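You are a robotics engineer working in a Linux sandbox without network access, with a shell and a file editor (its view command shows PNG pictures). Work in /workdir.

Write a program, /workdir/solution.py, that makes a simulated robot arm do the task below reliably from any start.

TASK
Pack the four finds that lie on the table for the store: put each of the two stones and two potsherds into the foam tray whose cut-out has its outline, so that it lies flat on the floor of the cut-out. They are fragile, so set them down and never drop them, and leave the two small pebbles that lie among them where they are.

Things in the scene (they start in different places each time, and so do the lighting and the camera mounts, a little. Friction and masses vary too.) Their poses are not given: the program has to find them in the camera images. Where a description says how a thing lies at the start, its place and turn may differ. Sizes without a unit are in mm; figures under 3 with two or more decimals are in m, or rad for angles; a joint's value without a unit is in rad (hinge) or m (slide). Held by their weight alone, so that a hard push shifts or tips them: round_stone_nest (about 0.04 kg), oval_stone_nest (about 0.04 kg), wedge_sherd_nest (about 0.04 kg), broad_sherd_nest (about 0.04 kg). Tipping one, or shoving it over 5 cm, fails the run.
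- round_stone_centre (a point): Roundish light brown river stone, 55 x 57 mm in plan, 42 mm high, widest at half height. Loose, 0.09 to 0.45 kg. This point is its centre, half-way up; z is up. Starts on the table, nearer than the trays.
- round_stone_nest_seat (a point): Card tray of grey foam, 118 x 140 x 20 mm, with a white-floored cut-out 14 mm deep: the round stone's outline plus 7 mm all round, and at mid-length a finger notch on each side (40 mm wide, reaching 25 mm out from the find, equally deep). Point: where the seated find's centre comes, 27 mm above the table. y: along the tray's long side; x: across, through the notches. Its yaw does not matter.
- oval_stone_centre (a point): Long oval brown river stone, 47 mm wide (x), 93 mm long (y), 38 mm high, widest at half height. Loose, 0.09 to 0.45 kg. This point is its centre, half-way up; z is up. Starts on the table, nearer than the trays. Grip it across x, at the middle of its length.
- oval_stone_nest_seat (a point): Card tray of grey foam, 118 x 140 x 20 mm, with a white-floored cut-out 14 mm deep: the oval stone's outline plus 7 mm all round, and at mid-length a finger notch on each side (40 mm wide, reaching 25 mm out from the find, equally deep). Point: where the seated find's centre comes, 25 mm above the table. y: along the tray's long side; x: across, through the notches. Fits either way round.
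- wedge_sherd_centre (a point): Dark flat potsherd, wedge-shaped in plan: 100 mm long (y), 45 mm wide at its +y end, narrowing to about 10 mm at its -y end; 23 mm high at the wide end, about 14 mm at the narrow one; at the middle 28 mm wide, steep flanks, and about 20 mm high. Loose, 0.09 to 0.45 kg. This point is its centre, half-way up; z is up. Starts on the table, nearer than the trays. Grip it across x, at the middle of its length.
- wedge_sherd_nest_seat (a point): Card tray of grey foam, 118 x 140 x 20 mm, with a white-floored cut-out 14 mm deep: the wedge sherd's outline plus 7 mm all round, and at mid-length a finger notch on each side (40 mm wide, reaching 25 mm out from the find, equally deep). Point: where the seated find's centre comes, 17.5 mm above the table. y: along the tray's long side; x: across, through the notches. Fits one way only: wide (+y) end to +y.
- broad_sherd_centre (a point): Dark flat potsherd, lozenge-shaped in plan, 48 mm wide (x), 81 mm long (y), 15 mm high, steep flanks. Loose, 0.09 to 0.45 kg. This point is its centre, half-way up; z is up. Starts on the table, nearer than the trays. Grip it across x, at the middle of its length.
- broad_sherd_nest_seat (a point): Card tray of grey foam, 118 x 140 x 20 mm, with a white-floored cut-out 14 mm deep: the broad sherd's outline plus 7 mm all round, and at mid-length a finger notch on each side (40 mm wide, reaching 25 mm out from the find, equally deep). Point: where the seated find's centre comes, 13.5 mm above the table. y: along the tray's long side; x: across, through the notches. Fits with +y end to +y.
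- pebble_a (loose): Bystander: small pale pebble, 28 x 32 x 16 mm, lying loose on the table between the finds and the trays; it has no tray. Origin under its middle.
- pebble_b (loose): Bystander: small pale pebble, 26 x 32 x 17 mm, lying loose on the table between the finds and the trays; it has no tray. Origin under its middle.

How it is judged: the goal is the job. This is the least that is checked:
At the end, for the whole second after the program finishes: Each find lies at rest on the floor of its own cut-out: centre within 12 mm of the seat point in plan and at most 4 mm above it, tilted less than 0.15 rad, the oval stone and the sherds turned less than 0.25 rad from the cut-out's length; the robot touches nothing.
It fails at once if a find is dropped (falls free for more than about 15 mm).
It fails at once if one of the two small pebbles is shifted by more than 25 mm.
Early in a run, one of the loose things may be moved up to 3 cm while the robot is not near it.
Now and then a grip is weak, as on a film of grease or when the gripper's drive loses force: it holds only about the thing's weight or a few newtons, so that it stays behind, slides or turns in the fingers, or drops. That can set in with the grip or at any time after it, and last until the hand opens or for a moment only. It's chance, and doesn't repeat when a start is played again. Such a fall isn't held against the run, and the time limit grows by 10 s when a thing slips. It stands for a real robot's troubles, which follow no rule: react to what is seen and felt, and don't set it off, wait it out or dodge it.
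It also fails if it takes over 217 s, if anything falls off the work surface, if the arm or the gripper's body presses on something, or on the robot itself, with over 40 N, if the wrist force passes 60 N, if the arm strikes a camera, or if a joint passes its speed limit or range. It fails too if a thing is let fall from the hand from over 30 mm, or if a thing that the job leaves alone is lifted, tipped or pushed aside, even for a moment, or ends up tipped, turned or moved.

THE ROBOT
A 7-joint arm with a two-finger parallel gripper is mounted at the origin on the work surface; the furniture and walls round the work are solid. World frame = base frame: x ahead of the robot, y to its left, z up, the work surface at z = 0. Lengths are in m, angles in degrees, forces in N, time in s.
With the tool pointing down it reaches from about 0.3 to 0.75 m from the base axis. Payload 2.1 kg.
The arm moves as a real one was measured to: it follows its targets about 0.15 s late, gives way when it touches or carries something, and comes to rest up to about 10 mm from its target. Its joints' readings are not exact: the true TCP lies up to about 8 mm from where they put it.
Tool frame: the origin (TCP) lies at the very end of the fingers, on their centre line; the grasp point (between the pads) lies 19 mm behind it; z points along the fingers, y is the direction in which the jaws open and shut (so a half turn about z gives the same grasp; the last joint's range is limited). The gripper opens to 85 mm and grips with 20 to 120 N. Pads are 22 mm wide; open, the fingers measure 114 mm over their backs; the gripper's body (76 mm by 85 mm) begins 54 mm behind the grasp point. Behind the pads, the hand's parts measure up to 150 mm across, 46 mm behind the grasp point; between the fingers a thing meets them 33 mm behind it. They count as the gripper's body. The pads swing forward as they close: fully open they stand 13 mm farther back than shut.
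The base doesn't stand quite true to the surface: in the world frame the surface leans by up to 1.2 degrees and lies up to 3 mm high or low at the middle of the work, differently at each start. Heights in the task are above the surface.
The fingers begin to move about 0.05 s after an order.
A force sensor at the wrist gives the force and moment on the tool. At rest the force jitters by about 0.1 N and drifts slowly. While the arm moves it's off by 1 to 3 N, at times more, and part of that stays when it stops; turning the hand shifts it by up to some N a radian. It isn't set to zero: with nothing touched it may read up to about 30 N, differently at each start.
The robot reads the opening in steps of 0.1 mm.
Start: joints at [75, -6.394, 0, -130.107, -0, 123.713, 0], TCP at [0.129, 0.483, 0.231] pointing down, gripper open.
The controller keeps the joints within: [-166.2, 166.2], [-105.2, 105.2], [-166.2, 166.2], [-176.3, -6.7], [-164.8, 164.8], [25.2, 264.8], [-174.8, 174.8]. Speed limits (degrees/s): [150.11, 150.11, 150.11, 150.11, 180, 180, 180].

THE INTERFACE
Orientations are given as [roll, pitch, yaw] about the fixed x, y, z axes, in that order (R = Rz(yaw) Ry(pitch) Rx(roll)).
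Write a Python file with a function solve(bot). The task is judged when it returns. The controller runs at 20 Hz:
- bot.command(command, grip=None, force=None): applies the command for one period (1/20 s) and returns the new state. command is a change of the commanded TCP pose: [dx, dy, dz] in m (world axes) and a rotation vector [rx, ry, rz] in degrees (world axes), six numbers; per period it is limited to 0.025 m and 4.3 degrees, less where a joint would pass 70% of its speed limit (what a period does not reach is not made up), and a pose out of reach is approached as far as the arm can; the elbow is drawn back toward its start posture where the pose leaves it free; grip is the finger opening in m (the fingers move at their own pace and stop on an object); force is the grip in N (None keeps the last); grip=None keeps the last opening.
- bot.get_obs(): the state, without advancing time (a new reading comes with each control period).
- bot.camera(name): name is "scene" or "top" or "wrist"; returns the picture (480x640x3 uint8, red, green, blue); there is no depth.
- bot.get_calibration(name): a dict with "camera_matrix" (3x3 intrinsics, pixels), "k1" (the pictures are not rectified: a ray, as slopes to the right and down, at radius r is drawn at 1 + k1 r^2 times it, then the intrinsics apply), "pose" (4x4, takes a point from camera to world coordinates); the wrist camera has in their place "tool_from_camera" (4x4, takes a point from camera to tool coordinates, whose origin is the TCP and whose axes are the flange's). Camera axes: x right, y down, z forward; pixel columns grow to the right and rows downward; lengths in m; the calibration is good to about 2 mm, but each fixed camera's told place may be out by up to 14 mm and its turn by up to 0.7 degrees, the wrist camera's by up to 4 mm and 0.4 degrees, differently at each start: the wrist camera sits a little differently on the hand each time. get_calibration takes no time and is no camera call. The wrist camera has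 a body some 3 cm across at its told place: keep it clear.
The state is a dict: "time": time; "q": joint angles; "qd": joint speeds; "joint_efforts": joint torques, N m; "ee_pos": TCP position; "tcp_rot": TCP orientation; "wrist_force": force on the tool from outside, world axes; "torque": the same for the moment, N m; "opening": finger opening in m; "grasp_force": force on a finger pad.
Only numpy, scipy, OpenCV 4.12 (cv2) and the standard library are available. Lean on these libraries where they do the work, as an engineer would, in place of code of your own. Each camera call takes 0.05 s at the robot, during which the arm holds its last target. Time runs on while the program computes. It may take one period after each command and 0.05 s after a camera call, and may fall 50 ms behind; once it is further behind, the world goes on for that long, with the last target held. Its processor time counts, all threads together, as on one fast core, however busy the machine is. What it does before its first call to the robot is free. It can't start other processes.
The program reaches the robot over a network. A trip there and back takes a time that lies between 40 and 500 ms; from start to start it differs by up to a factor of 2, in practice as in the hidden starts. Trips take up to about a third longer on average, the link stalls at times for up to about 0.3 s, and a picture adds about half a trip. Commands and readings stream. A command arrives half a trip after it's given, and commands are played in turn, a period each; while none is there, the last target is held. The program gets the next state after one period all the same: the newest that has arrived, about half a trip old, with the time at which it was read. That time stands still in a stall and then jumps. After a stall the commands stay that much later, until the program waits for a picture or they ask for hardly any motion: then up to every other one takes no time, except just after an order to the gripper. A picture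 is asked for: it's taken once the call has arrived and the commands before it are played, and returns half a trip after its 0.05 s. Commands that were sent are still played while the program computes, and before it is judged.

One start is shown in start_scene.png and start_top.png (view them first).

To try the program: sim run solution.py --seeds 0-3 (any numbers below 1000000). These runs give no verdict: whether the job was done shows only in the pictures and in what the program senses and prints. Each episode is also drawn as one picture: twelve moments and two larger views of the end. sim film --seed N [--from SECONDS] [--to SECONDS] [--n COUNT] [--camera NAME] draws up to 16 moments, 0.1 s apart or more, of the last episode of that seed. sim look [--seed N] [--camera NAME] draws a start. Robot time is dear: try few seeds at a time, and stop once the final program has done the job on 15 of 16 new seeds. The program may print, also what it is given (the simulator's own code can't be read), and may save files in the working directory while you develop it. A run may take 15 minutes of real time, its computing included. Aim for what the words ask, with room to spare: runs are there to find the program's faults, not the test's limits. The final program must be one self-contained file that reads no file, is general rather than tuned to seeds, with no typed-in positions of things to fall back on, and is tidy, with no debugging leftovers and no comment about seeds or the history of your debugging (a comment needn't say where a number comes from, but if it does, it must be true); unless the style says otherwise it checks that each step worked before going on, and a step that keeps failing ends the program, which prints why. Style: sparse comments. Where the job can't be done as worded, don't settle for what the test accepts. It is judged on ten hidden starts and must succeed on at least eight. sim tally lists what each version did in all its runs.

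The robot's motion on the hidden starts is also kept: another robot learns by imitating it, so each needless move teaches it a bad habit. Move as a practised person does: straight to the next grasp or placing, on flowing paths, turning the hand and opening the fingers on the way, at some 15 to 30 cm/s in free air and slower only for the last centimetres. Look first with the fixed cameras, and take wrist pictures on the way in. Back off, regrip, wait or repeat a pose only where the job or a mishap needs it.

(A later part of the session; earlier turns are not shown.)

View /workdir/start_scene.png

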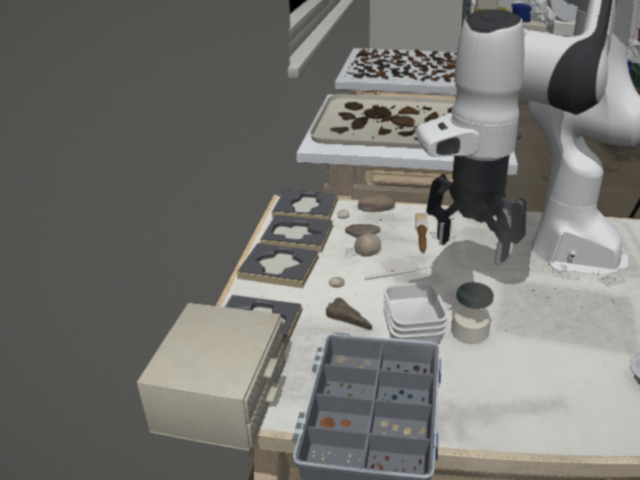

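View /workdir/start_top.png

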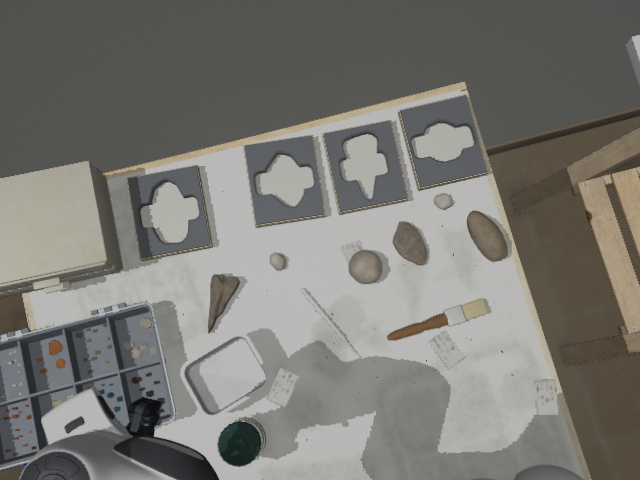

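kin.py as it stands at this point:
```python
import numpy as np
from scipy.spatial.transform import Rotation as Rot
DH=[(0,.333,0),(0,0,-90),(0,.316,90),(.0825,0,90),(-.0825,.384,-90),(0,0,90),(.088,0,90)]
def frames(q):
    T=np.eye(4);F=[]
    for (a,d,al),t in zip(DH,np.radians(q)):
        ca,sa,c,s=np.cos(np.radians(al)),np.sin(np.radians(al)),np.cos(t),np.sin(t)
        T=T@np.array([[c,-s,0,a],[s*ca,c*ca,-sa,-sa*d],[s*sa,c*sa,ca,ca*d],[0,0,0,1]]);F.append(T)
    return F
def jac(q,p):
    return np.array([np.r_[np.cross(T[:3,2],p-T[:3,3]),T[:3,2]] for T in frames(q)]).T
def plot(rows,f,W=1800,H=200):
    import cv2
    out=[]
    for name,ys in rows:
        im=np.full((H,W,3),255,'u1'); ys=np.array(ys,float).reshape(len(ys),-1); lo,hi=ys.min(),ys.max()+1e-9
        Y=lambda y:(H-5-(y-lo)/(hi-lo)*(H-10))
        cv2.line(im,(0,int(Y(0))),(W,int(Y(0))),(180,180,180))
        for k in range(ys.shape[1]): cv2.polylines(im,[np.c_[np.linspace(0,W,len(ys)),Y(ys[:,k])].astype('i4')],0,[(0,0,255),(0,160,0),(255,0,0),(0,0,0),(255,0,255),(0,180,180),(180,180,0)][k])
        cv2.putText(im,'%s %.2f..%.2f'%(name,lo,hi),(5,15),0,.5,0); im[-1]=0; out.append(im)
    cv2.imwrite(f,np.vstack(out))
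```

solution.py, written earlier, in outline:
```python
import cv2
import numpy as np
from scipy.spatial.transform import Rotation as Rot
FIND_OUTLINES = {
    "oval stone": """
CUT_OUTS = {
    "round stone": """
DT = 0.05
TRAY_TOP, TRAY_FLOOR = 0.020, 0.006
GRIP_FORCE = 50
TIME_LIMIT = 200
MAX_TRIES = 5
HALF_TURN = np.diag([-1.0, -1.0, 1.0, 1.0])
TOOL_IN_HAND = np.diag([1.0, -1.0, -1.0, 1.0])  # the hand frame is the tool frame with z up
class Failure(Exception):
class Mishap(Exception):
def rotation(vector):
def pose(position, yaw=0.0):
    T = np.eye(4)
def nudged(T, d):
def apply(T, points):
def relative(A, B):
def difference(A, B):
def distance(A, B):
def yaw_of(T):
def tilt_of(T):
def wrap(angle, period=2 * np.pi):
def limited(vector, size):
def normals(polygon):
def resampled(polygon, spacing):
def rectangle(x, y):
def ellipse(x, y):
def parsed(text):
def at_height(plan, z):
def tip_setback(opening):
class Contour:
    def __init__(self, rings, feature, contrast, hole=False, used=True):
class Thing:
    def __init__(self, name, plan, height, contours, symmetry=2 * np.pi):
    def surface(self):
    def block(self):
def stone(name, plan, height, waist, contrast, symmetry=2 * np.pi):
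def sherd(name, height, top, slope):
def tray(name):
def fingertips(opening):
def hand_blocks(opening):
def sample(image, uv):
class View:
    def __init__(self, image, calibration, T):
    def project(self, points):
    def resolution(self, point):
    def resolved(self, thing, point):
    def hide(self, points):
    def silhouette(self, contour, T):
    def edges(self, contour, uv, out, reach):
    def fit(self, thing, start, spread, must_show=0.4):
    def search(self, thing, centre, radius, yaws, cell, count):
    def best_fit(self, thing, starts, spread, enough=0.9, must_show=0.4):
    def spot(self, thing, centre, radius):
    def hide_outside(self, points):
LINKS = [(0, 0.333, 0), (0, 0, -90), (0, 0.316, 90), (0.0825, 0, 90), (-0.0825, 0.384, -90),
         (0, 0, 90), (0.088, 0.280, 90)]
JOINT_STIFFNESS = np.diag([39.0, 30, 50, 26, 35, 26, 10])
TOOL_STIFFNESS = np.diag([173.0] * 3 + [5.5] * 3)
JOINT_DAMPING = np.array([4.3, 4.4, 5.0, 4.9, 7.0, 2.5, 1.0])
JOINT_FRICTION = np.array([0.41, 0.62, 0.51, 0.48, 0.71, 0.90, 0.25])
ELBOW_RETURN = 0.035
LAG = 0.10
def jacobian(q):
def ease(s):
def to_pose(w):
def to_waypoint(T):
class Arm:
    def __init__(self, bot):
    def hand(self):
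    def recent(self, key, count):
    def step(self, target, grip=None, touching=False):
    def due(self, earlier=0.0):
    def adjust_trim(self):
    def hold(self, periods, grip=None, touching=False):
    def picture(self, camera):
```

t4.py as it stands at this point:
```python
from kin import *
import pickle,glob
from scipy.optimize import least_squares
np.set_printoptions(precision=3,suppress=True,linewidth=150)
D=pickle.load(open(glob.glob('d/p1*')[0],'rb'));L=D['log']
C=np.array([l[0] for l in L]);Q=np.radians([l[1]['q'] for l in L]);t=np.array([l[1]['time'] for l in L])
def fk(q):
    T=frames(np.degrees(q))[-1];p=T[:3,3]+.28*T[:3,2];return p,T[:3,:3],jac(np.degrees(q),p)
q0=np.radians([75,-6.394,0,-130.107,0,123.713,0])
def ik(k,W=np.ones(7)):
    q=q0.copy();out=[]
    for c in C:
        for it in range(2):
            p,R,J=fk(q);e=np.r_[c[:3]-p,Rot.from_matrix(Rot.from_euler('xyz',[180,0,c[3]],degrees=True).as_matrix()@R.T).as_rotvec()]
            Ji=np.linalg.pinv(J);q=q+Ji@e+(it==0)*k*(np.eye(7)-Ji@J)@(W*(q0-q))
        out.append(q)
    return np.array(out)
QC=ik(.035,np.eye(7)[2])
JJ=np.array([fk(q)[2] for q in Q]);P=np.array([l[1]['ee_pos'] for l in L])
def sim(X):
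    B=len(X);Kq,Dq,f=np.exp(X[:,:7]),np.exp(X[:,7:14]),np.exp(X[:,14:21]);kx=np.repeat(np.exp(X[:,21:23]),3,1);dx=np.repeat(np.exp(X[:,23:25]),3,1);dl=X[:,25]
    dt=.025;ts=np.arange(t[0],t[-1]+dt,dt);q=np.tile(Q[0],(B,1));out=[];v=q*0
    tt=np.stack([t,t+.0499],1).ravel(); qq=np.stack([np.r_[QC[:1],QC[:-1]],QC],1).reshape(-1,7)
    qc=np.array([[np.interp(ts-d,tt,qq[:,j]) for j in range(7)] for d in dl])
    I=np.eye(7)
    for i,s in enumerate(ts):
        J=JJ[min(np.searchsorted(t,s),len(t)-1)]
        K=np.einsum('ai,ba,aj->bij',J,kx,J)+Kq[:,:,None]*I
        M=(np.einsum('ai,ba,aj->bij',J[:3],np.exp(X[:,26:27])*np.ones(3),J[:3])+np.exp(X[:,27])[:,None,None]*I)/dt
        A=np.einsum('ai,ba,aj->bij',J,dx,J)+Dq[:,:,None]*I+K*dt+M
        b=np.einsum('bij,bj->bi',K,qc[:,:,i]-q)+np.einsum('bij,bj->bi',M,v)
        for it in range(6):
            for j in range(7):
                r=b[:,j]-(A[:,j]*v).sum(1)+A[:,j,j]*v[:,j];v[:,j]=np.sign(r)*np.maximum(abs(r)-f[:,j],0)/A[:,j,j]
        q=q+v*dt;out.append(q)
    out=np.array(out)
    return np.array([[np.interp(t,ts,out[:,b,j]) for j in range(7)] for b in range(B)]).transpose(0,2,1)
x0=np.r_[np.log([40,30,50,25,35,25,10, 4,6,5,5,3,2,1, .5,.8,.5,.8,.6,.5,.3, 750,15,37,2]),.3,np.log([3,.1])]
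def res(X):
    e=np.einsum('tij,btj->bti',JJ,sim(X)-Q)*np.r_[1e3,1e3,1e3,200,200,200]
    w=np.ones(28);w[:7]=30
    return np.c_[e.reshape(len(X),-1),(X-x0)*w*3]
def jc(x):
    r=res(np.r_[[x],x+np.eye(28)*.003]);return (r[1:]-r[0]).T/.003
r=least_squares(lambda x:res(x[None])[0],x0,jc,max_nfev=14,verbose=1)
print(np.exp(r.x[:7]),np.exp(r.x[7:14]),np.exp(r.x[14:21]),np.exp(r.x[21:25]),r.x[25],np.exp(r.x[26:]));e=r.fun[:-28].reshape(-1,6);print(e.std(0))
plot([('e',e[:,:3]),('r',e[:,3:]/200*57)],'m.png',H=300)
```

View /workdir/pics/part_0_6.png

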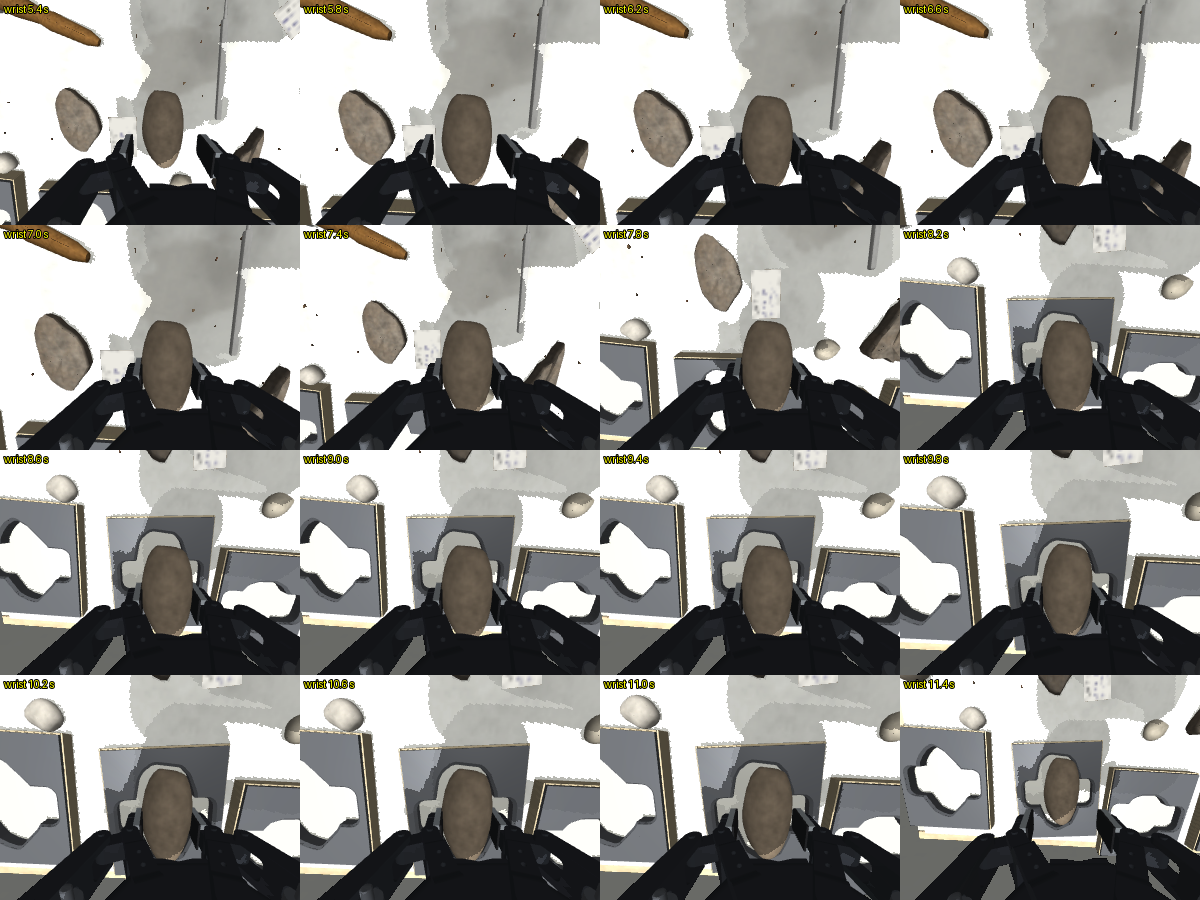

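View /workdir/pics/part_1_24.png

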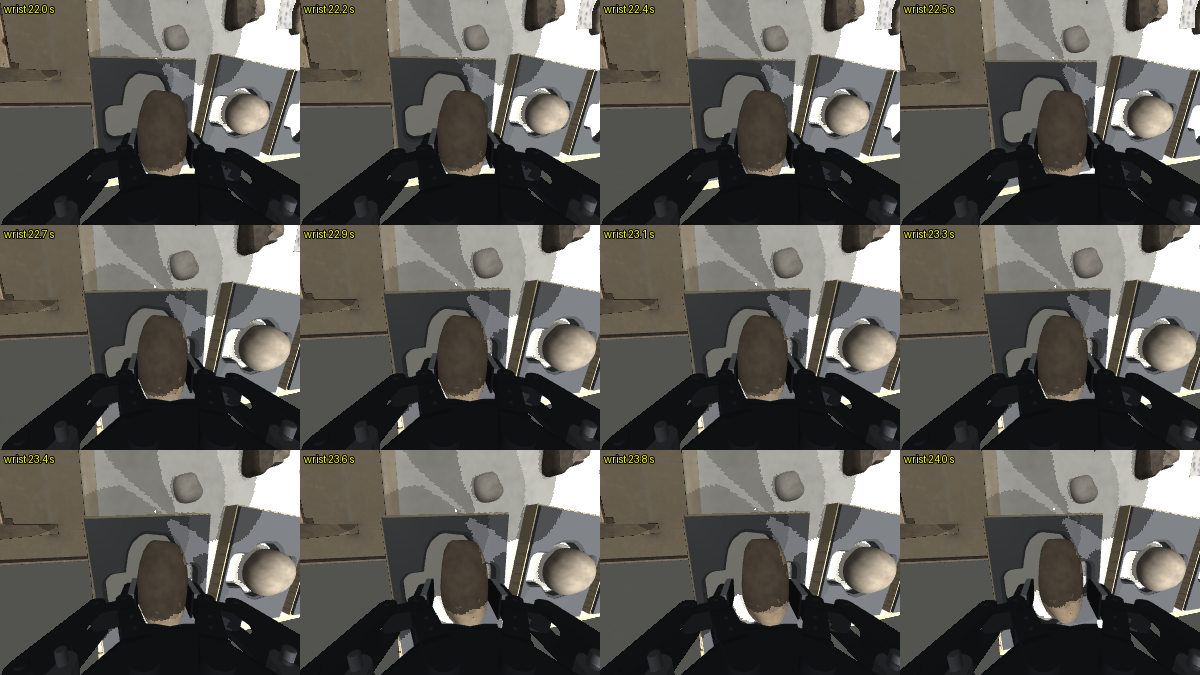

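```bash
cd /workdir; cat > t10.py <<'E'
from solution import *
import pickle,sys
rows=[]
for f in sys.argv[1:]:
    L=pickle.load(open(f,'rb'));row=[]
    for p in L['pics'][1:]:
        fs=[x for x in p['fits'] if x[0]=='oval stone' and x[2]>.6]
        if not fs: continue
        _,T,s,C,_=fs[-1];v=View(p['im'],L['cal']['wrist'],C)
        y,x=np.meshgrid(np.arange(-.03,.03,.00025),np.arange(-.055,.055,.00025))
        z=.021+.019*np.sqrt(np.clip(1-(x/.047)**2-(y/.0235)**2,0,1))
        g=sample(v.features['light'],v.project(apply(T,np.dstack([x,y,z]))))
        g=cv2.GaussianBlur(g,(0,0),2.5)-cv2.GaussianBlur(g,(0,0),14);g=np.clip(128+g*1500,0,255).astype('u1');cv2.putText(g,'%.1f'%p['st']['time'],(0,15),0,.6,255,2);g[:,120]=255;row.append(g)
    rows.append(np.hstack((row+[g*0]*8)[:8]))
cv2.imwrite('m.png',np.vstack(rows))
E
python3 t10.py d/r_18072234.pkl d/r_18086426.pkl d/r_18104806.pkl
python3 - <<'E'
import pickle,numpy as np
np.set_printoptions(precision=1,suppress=True,linewidth=150)
L=pickle.load(open('/workdir/d/r_18072234.pkl','rb'))
for c in L['cmd']:
    if 9<c[0]<11.6: print('%.2f'%c[3]['time'],c[1][:3]*1e3,c[6][:3,3]*1e3,c[3]['wrist_force']-L['pics'][2]['st']['wrist_force'],(c[3]['torque']-L['pics'][2]['st']['torque'])*100,'%.1f %.0f'%(c[3]['opening']*1e3,c[3]['grasp_force']))
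E
```

View /workdir/m.png

```text
9.04 [574.3 199.4  33.5] [575.2 201.   50.3] [ 0.1  0.1 -0. ] [ 1.8  0.1 -0.2] 43.8 51
9.09 [574.2 199.3  30.1] [575.2 201.   50.3] [ 0.   0.1 -0.1] [2.4 1.1 0.1] 43.8 51
9.14 [574.2 199.3  27.2] [575.2 201.   50.3] [-0.   0.1  0.1] [2.4 0.7 1.2] 43.8 51
9.19 [574.2 199.3  24.7] [575.1 201.   50.2] [-0.1  0.2 -0.1] [ 1.6  0.7 -0.6] 43.8 51
9.24 [574.2 199.3  22.6] [575.1 201.1  50.3] [-0.   0.2 -0.1] [ 2.6  1.1 -0.6] 43.8 51
9.29 [574.2 199.3  20.7] [575.2 201.   50.3] [-0.   0.1 -0.1] [1.9 0.9 0.3] 43.8 51
9.34 [574.2 199.3  19.1] [575.1 201.   50.2] [0.1 0.1 0. ] [ 2.1 -0.9 -0.7] 43.8 51
9.39 [574.2 199.3  17.7] [575.  200.9  49.8] [0.3 0.1 0.2] [ 3.4 -0.1  0.4] 43.8 51
9.44 [574.2 199.3  16.6] [574.5 200.5  48.6] [0.4 0.5 0.6] [ 4.  -0.  -0.4] 43.8 51
9.49 [574.2 199.3  15.5] [573.9 199.8  46.4] [0.2 0.6 0.7] [ 4.2 -0.6 -0.2] 43.8 51
9.54 [574.2 199.3  14.7] [573.3 198.9  42.9] [-0.1  0.3  1.7] [ 2.9 -5.1 -0. ] 43.8 47
9.59 [574.2 199.3  13.9] [572.2 197.9  38.4] [0.3 0.1 0.2] [ 1.1 -0.4  0.3] 43.4 51
9.64 [574.2 199.3  13.3] [571.2 196.9  33.3] [-0.3  0.1 -0.4] [ 0.   2.5 -1.3] 43.4 51
9.69 [574.2 199.3  12.6] [570.8 196.1  28.5] [-0.3 -0.5 -0.8] [-2.7  2.5 -0.7] 43.4 51
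9.74 [574.2 199.3  12. ] [570.7 195.7  24.4] [-0.2 -0.5 -0.1] [-1.3 -2.  -1.8] 43.4 51
9.79 [574.2 199.3  11.3] [570.7 195.7  21.1] [ 0.2 -0.1 -0.2] [-0.9  0.4 -0.5] 43.4 51
9.84 [574.2 199.3  10.7] [570.7 196.   19.7] [-3.4 -1.9  6.7] [-61.9  78.6  -2.5] 43.4 52
9.89 [574.2 199.3  10. ] [571.6 196.5  20.1] [0.2 0.1 0.9] [-5.1 -5.  -1.7] 43.4 51
9.94 [574.2 199.3   9.4] [571.8 197.1  19.9] [-0.9 -1.2  4.4] [-51.6  16.7  -2.2] 43.4 52
9.99 [574.2 199.3   8.7] [571.9 197.2  19.8] [-1.4 -1.1  5.6] [-39.6  34.7  -2.5] 43.4 52
10.04 [574.2 199.3  10.8] [571.9 197.2  19.8] [-1.6 -1.2  6.3] [-48.5  40.5  -3.6] 43.4 52
10.09 [574.2 199.3  16.7] [571.9 197.2  19.8] [-1.8 -1.2  7.1] [-45.3  43.8  -2.5] 43.4 52
10.14 [574.2 199.3  18.8] [571.9 197.2  19.8] [-1.7 -1.3  7.9] [-51.4  49.3  -1.8] 43.4 52
10.19 [574.2 199.3  18.8] [571.8 197.2  19.7] [-2.  -1.5  8.9] [-55.4  52.   -2.6] 43.4 52
10.24 [574.2 199.3  18.8] [571.8 197.2  19.6] [-2.2 -1.7  9.9] [-62.1  58.7  -2.2] 43.4 52
10.29 [574.2 199.3  18.8] [571.8 197.2  19.6] [-2.4 -2.  10.4] [-68.9  65.6  -2.1] 43.4 52
10.34 [574.2 199.3  18.8] [571.8 197.2  19.6] [-2.7 -2.2 11.2] [-77.4  73.1  -3.6] 43.4 52
10.39 [574.2 199.3  19. ] [571.8 197.2  19.6] [-3.  -2.5 11.7] [-83.1  78.5  -2.4] 43.4 52
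10.44 [574.2 199.3  20.3] [571.8 197.2  19.6] [-3.1 -2.7 12.5] [-90.6  86.5  -3.9] 43.4 53
10.49 [574.2 199.3  23.5] [571.9 197.2  19.6] [-3.3 -2.6 13.2] [-92.5  91.   -2.1] 43.4 53
10.54 [574.2 199.3  28.8] [571.8 197.2  19.5] [-3.5 -2.6 14.1] [-91.4  97.2  -2.3] 43.4 53
10.59 [574.2 199.3  36.3] [571.8 197.2  19.6] [-3.5 -2.5 13.4] [-80.2  94.3  -2.3] 43.4 53
10.64 [574.2 199.3  45.6] [572.  197.3  19.8] [-1.6 -2.   6.1] [-55.6  37.9  -2.7] 43.4 52
10.69 [574.2 199.3  56.5] [572.2 197.7  20.1] [ 0.1 -0.5  1.5] [-7.1 -1.2 -0. ] 45.8 0
10.74 [574.2 199.3  68.1] [572.1 198.7  20.2] [ 0.1 -0.   1.9] [-0.1 -1.5 -0.5] 52.8 0
10.79 [574.2 199.3  79.9] [572.3 199.8  20.6] [ 0.1 -0.1  2.1] [ 1.2 -1.9 -1.2] 54.3 0
10.84 [573.9 199.1  91.2] [572.4 200.6  20.8] [0.2 0.2 2.3] [ 2.  -0.8 -0.4] 54.4 0
10.89 [573.2 198.9 101.3] [572.5 201.1  21. ] [-0.   0.2  2.4] [ 2.7  0.4 -0.3] 54.4 0
10.94 [572.4 198.6 109.8] [572.7 201.3  21.1] [-0.1  0.1  2.5] [1.2 1.1 0.5] 54.4 0
10.99 [571.6 198.4 116.1] [572.9 201.1  21.3] [-0.2  0.1  2.1] [ 0.9  2.1 -0.8] 54.4 0
11.04 [571.2 198.2 120.3] [573.2 201.   21.9] [-0.2  0.1  2.2] [ 0.5 -0.7 -0.5] 54.4 0
11.09 [571.1 198.2 122.4] [573.4 200.6  23.5] [-0.3  0.1  1.5] [ 0.8 -0.3 -0.3] 54.4 0
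11.14 [571.  198.2 123.1] [573.4 200.4  26.8] [ 0.7 -0.   1.1] [-0.1  0.9 -0.5] 54.4 0
11.19 [571.  198.2 123.1] [573.5 200.3  32.2] [ 0.6 -0.4  0.4] [-0.3  0.5  1. ] 54.4 0
11.24 [571.  198.2 123.1] [573.8 200.5  40.2] [-0.1 -0.4  0.7] [-0.5  2.1 -0.6] 54.4 0
11.29 [571.  198.2 123.1] [574.3 200.9  50.6] [-0.9 -0.3  1.3] [-0.1  1.6 -0.1] 54.4 0
```

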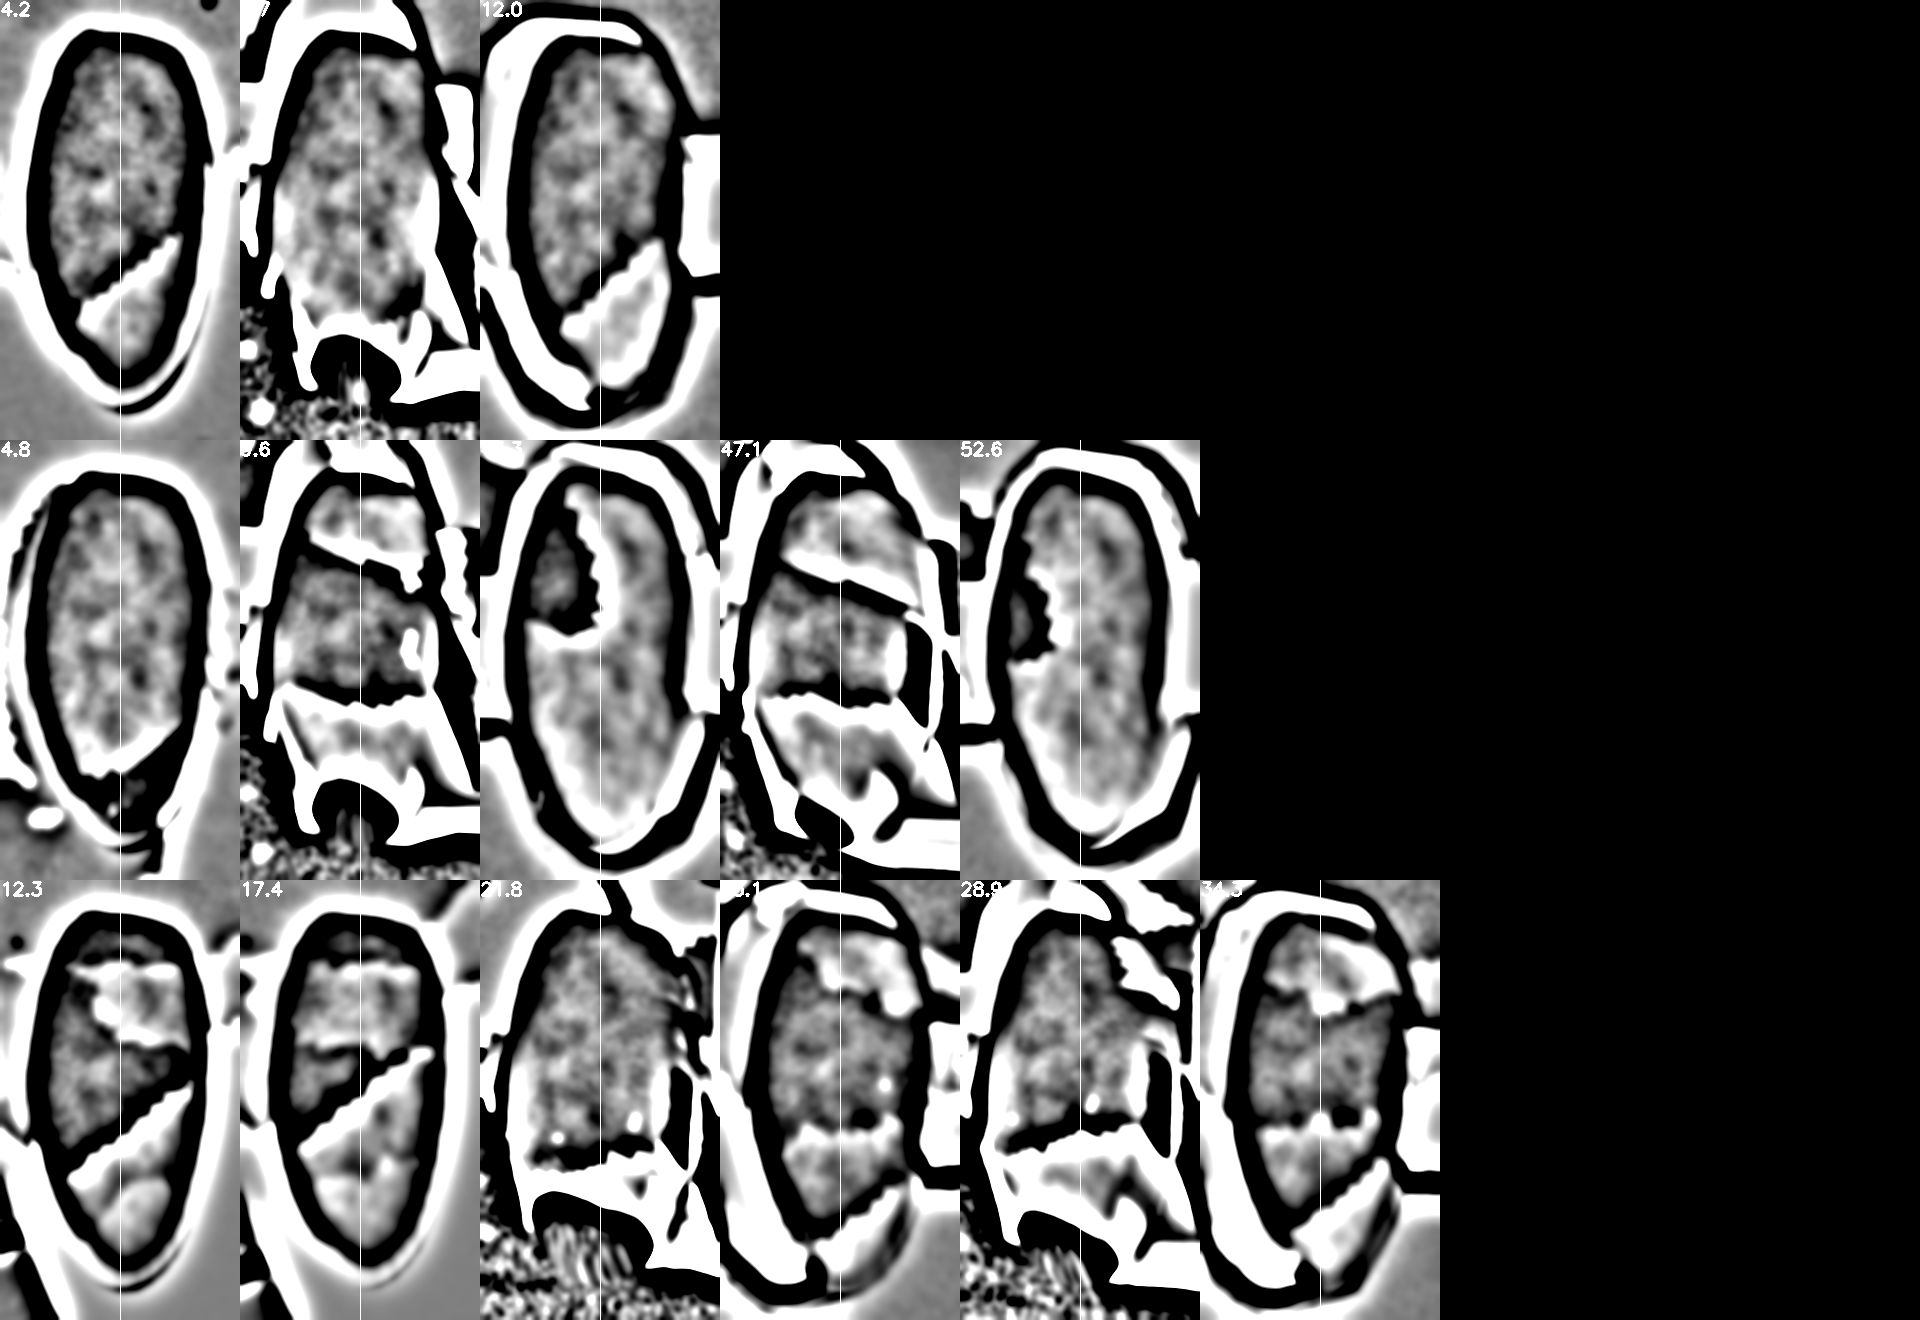

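```bash
cd /workdir; cat > t11.py <<'E'
from solution import *
import pickle,sys,glob
np.set_printoptions(precision=1,suppress=True,linewidth=170)
for f in sys.argv[1:]:
    L=pickle.load(open(f,'rb'));C=L['cmd'];print(f)
    for n,e in L['ev']:
        if e!='relax':continue
        p=[p for p in L['pics'] if p['n']<=n][-1];c=C[n+5];s=c[3]
        if len(p['fits'])<2 or 'tray' not in p['fits'][-1][0]:continue
        pre=C[p['n']+2][3]
        F=s['wrist_force']-pre['wrist_force'];M=s['torque']-pre['torque'];R=c[6][:3,:3];F=R.T@F;M=R.T@M
        out=[np.array([(-M[1]-h*F[0])/F[2],(M[0]-h*F[1])/F[2]])*1e3 for h in (0,.1,.17,.2)]
        tr=p['fits'][-1][1];rel=relative(tr,c[6]);H=pose(p['st']['ee_pos']);H[:3,:3]=Rot.from_euler('xyz',p['st']['tcp_rot'],degrees=True).as_matrix();h=relative(H@TOOL_IN_HAND,p['fits'][-2][1])
        print(p['fits'][0][0],F,*out,'hand in tray',rel[:3,3]*1e3,'held',h[:3,3]*1e3)
E
python3 t11.py d/r_*
```

```text
d/r_17881198.pkl
d/r_18072234.pkl
d/r_18086426.pkl
d/r_18104806.pkl
d/r_18165203.pkl
```

```bash
cd /workdir; python3 - <<'E'
s=open('t11.py').read()
s=s.replace("    for n,e in L['ev']:\n        if e!='relax':continue\n","    for n in range(1,len(C)):\n        if not(C[n-1][3]['grasp_force']>30 and C[n+1 if n+1<len(C) else n][3]['opening']>C[n-1][3]['opening']+.003 and C[n][3]['grasp_force']<30):continue\n").replace("c=C[n+5]","c=C[n-4]")
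open('t11.py','w').write(s)
E
python3 t11.py d/r_*
```

```text
d/r_17881198.pkl
oval stone [-2.1  0.6  7.6] [-74.7  14.4] [-47.6   6.1] [-28.6   0.3] [-20.4  -2.2] hand in tray [-1.  -0.  11.5] held [ 0.1  1.1 -4. ]
round stone [-1.9 -0.6  7. ] [-76.  -10.3] [-49.4  -2. ] [-30.7   3.8] [-22.8   6.3] hand in tray [-0.7 -1.5  9.5] held [-0.1  0.1 -3.5]
wedge sherd [-0.8 -0.2  4.6] [-34.4 -17.7] [-17.7 -13.3] [ -6.1 -10.1] [-1.1 -8.8] hand in tray [-1.8  1.4  9.5] held [-0.  -1.5 -4.4]
broad sherd [-0.7  0.1  5.7] [-85.2  -1.9] [-72.5  -3.9] [-63.6  -5.3] [-59.8  -6. ] hand in tray [-1.  -0.5 10.3] held [-0.1  0.5 -1.9]
d/r_18072234.pkl
oval stone [-4.  -1.7 13.2] [-87.2 -48.6] [-57.  -35.8] [-35.9 -26.8] [-26.9 -23. ] hand in tray [-2.4 -2.2 16.6] held [-0.5  1.1 -4.9]
round stone [-2.5 -0.3  9.2] [-74.5   4.6] [-47.7   7.5] [-28.9   9.5] [-20.9  10.4] hand in tray [-2.3 -0.9 12.9] held [ 0.5  0.1 -5.2]
wedge sherd [-2.6 -1.  10. ] [-66.9 -12.9] [-40.5  -3.2] [-22.    3.6] [-14.    6.5] hand in tray [ 0.6 -0.6  8. ] held [-1.5 -1.1 -4.8]
broad sherd [-1.7 -0.3  8.6] [-65.6 -21. ] [-46.2 -17.6] [-32.6 -15.3] [-26.8 -14.2] hand in tray [-0.8  1.1  7.3] held [ 0.1  0.2 -1.8]
d/r_18086426.pkl
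oval stone [-2.3 -1.1  8.5] [-80.6 -41.6] [-53.1 -28.3] [-33.8 -19. ] [-25.5 -15.1] hand in tray [-0.3 -2.8 12.6] held [-1.1  0.7 -4.8]
round stone [-3.2 -0.4  9.1] [-91.1 -16. ] [-56.6 -11.4] [-32.4  -8.2] [-22.   -6.8] hand in tray [-3.7 -1.8 12.3] held [-9.6  2.5  2.8]
wedge sherd [-1.9 -0.4  8.1] [-55.9 -25.2] [-31.8 -20.4] [-15.  -17.1] [ -7.7 -15.6] hand in tray [ 2.6  1.8 11.3] held [-3.9 -1.8 -4.6]
broad sherd [-1.5  0.1  7.8] [-65.3  -4.2] [-45.9  -6.1] [-32.4  -7.4] [-26.6  -7.9] hand in tray [-2.7 -2.2  7.1] held [ 0.5 -0.  -1.6]
d/r_18104806.pkl
round stone [-2.9 -0.9 11.2] [-73.  -31.4] [-47.3 -23.3] [-29.3 -17.6] [-21.6 -15.2] hand in tray [-2.  -0.6 10.8] held [ 0.   0.8 -4.3]
oval stone [-1.7  3.6  9.5] [-56.7  74.9] [-39.1  37.1] [-26.8  10.6] [-21.5  -0.7] hand in tray [ 0.8  5.6 14.3] held [-1.9 -4.6 -1.1]
wedge sherd [-1.6 -0.9  8.8] [-40.7 -16.7] [-23.1  -6.2] [-10.7   1.1] [-5.4  4.3] hand in tray [-0.8  1.2 13.9] held [ 0.2 -1.9 -5.6]
broad sherd [-1.6 -0.4  8.5] [-54.7 -31. ] [-35.2 -26.7] [-21.5 -23.8] [-15.7 -22.5] hand in tray [ 1.5 -0.7  8.9] held [-1.8  0.1 -2.2]
d/r_18165203.pkl
round stone [-5.7 -0.7 21. ] [-77.4  -0.4] [-50.3   2.7] [-31.3   5. ] [-23.2   5.9] hand in tray [-136.1  -79.8   17.8] held [-8.   8.1 -2.7]
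round stone [-3.5 -0.3 11.8] [-83.2  -3.5] [-53.3  -0.7] [-32.4   1.3] [-23.4   2.1] hand in tray [ -77.6 -108.5   15.7] held [-1.5  9.   0.7]
round stone [-3.7 -0.5 11.8] [-86.    2.3] [-54.4   6.2] [-32.4   8.9] [-22.9  10. ] hand in tray [ -74.4 -113.    15. ] held [-0.3  9.4  0.4]
round stone [-3.8 -0.3 11.6] [-87.1   7.4] [-54.6  10. ] [-31.9  11.9] [-22.2  12.7] hand in tray [ -72.7 -114.4   14.2] held [ 2.6  8.5 -2.5]
```

```bash
cd /workdir; cat > t12.py <<'E'
from solution import *
import pickle,glob,sys
from scipy.optimize import least_squares
from kin import frames,plot
np.set_printoptions(precision=3,suppress=True,linewidth=150)
def fk(q):
    T=frames(np.degrees(q))[-1].copy();T[:3,3]+=.28*T[:3,2];return T@TOOL_IN_HAND
RUN=[]
for f in sorted(glob.glob('d/r_*'))[:4]:
    L=pickle.load(open(f,'rb'));C=[c for c in L['cmd'] if c[0]<40];q=np.radians([75,-6.394,0,-130.107,0,123.713,0]);QC=[]
    for c in C:
        for it in range(2):
            J=jacobian(q);Ji=np.linalg.pinv(J);q=q+Ji@difference(c[2],fk(q))-(it==0)*.035*q[2]*(np.eye(7)-Ji@J)[2]
        QC.append(q)
    Q=np.radians([c[3]['q'] for c in C]);t=np.array([c[3]['time'] for c in C]);W=np.zeros(len(C));P=L['pics']
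    for i,p in enumerate(P):
        if p['st']['grasp_force']>10:
            w=p['st']['wrist_force'][2]-[x for x in P[:i] if x['st']['grasp_force']<1][-1]['st']['wrist_force'][2]
            for k in range(P[i-1]['n'],min(p['n']+60,len(C))):
                if C[k][3]['grasp_force']>10: W[k]=w
    low=np.array([c[6][2,3]<.024 for c in C]);d=np.diff([0]+[c[0] for c in C]);trip=np.sort(d[d>.25])[1]/1.5;print(trip,np.unique(W))
    RUN.append((np.array([c[0] for c in C]),np.array(QC),Q,t,np.array([jacobian(q) for q in Q]),W,low,trip))
def sim(X,run):
    tc,QC,Q,t,JJ,W,low,trip=run
    B=len(X);Kq,Dq,f=np.exp(X[:,:7]),np.exp(X[:,7:14]),np.exp(X[:,14:21]);kx=np.repeat(np.exp(X[:,21:23]),3,1);dx=np.repeat(np.exp(X[:,23:25]),3,1);dl=X[:,25]+trip
    dt=.025;ts=np.arange(t[0],t[-1]+dt,dt);q=np.tile(Q[0],(B,1));out=[];v=q*0
    pre=np.r_[tc[0],np.minimum(tc[1:],np.where(np.diff(tc)>.25,tc[1:],tc[:-1]+.05))];pre=np.maximum.accumulate(pre)
    tt=np.stack([pre-.05,pre-.0001],1).ravel(); qq=np.stack([np.r_[QC[:1],QC[:-1]],QC],1).reshape(-1,7)
    qc=np.array([[np.interp(ts-d,tt,qq[:,j]) for j in range(7)] for d in dl]);I=np.eye(7);Qs=np.array([np.interp(ts,t,Q[:,j]) for j in range(7)]).T
    for i,s in enumerate(ts):
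        k=min(np.searchsorted(t,s),len(t)-1);J=JJ[k]
        if low[k]: q=np.tile(Qs[i],(B,1));v=np.tile((Qs[i]-Qs[i-1])/dt,(B,1));out.append(q);continue
        G=lambda w:(J.T*w[:,None,:])@J
        K=G(kx)+Kq[:,:,None]*I
        M=(G(np.exp(X[:,26:27])*[1,1,1,0,0,0])+np.exp(X[:,27])[:,None,None]*I)/dt
        A=G(dx)+Dq[:,:,None]*I+K*dt+M
        b=np.einsum('bij,bj->bi',K,qc[:,:,i]-q)+np.einsum('bij,bj->bi',M,v)+J[2]*W[k]
        for it in range(5):
            for j in range(7):
                r=b[:,j]-(A[:,j]*v).sum(1)+A[:,j,j]*v[:,j];v[:,j]=np.sign(r)*np.maximum(abs(r)-f[:,j],0)/A[:,j,j]
        q=q+v*dt;out.append(q)
    out=np.array(out)
    e=np.array([[np.interp(t,ts,out[:,b,j]) for j in range(7)] for b in range(B)]).transpose(0,2,1)-Q
    sp=np.linalg.norm(np.einsum('tij,tj->ti',JJ[:,:3],np.gradient(Q,axis=0)),axis=1)/.05
    return np.einsum('tij,btj->bti',JJ,e)*np.r_[1e3,1e3,1e3,200,200,200]/(1+sp/.1)[:,None]
x0=np.r_[np.log([39,30,50,26,35,26,10, 4.3,4.4,5,4.9,7,2.5,1, .41,.62,.51,.48,.71,.9,.25, 173,5.5,10,.8]),0,np.log([1.5,.07])]
def res(X):
    w=np.ones(28);w[:7]=5
    return np.concatenate([sim(X,r).reshape(len(X),-1) for r in RUN]+[(X-x0)*w*5],1)
def jc(x):
    r=res(np.r_[[x],x+np.eye(28)*.003]);return (r[1:]-r[0]).T/.003
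print(abs(res(x0[None])[0][:-28].reshape(-1,6)).mean(0))
r=least_squares(lambda x:res(x[None])[0],x0,jc,max_nfev=12,loss='soft_l1')
print(np.exp(r.x[:7]),np.exp(r.x[7:14]),np.exp(r.x[14:21]),np.exp(r.x[21:25]),r.x[25],np.exp(r.x[26:]));e=r.fun[:-28].reshape(-1,6);print(abs(e).mean(0))
E
time python3 t12.py
```

```text
0.3944666666666284 [-3.452 -2.566 -2.155 -1.114  0.   ]
0.4889333333333307 [-3.21  -2.355 -2.183 -1.195  0.   ]
0.4277999999999693 [-4.222 -3.053 -1.923 -1.261  0.   ]
0.41106666666663233 [-4.203 -2.978 -2.767 -2.213  0.   ]
[0.873 0.895 1.384 0.237 0.352 0.304]
[ 56.257  34.165 363.449  60.723  48.369  69.607   8.987] [ 2.469  4.067 66.64  10.298  4.91   6.66   0.937] [0.517 1.225 3.167 0.689 1.241 2.344 0.296] [429.769  10.124   1.801   1.06 ] 0.019787381201694952 [3.33  0.094]
[0.445 0.526 0.455 0.181 0.209 0.188]

real	0m42.976s
user	0m47.628s
sys	0m0.249s
```

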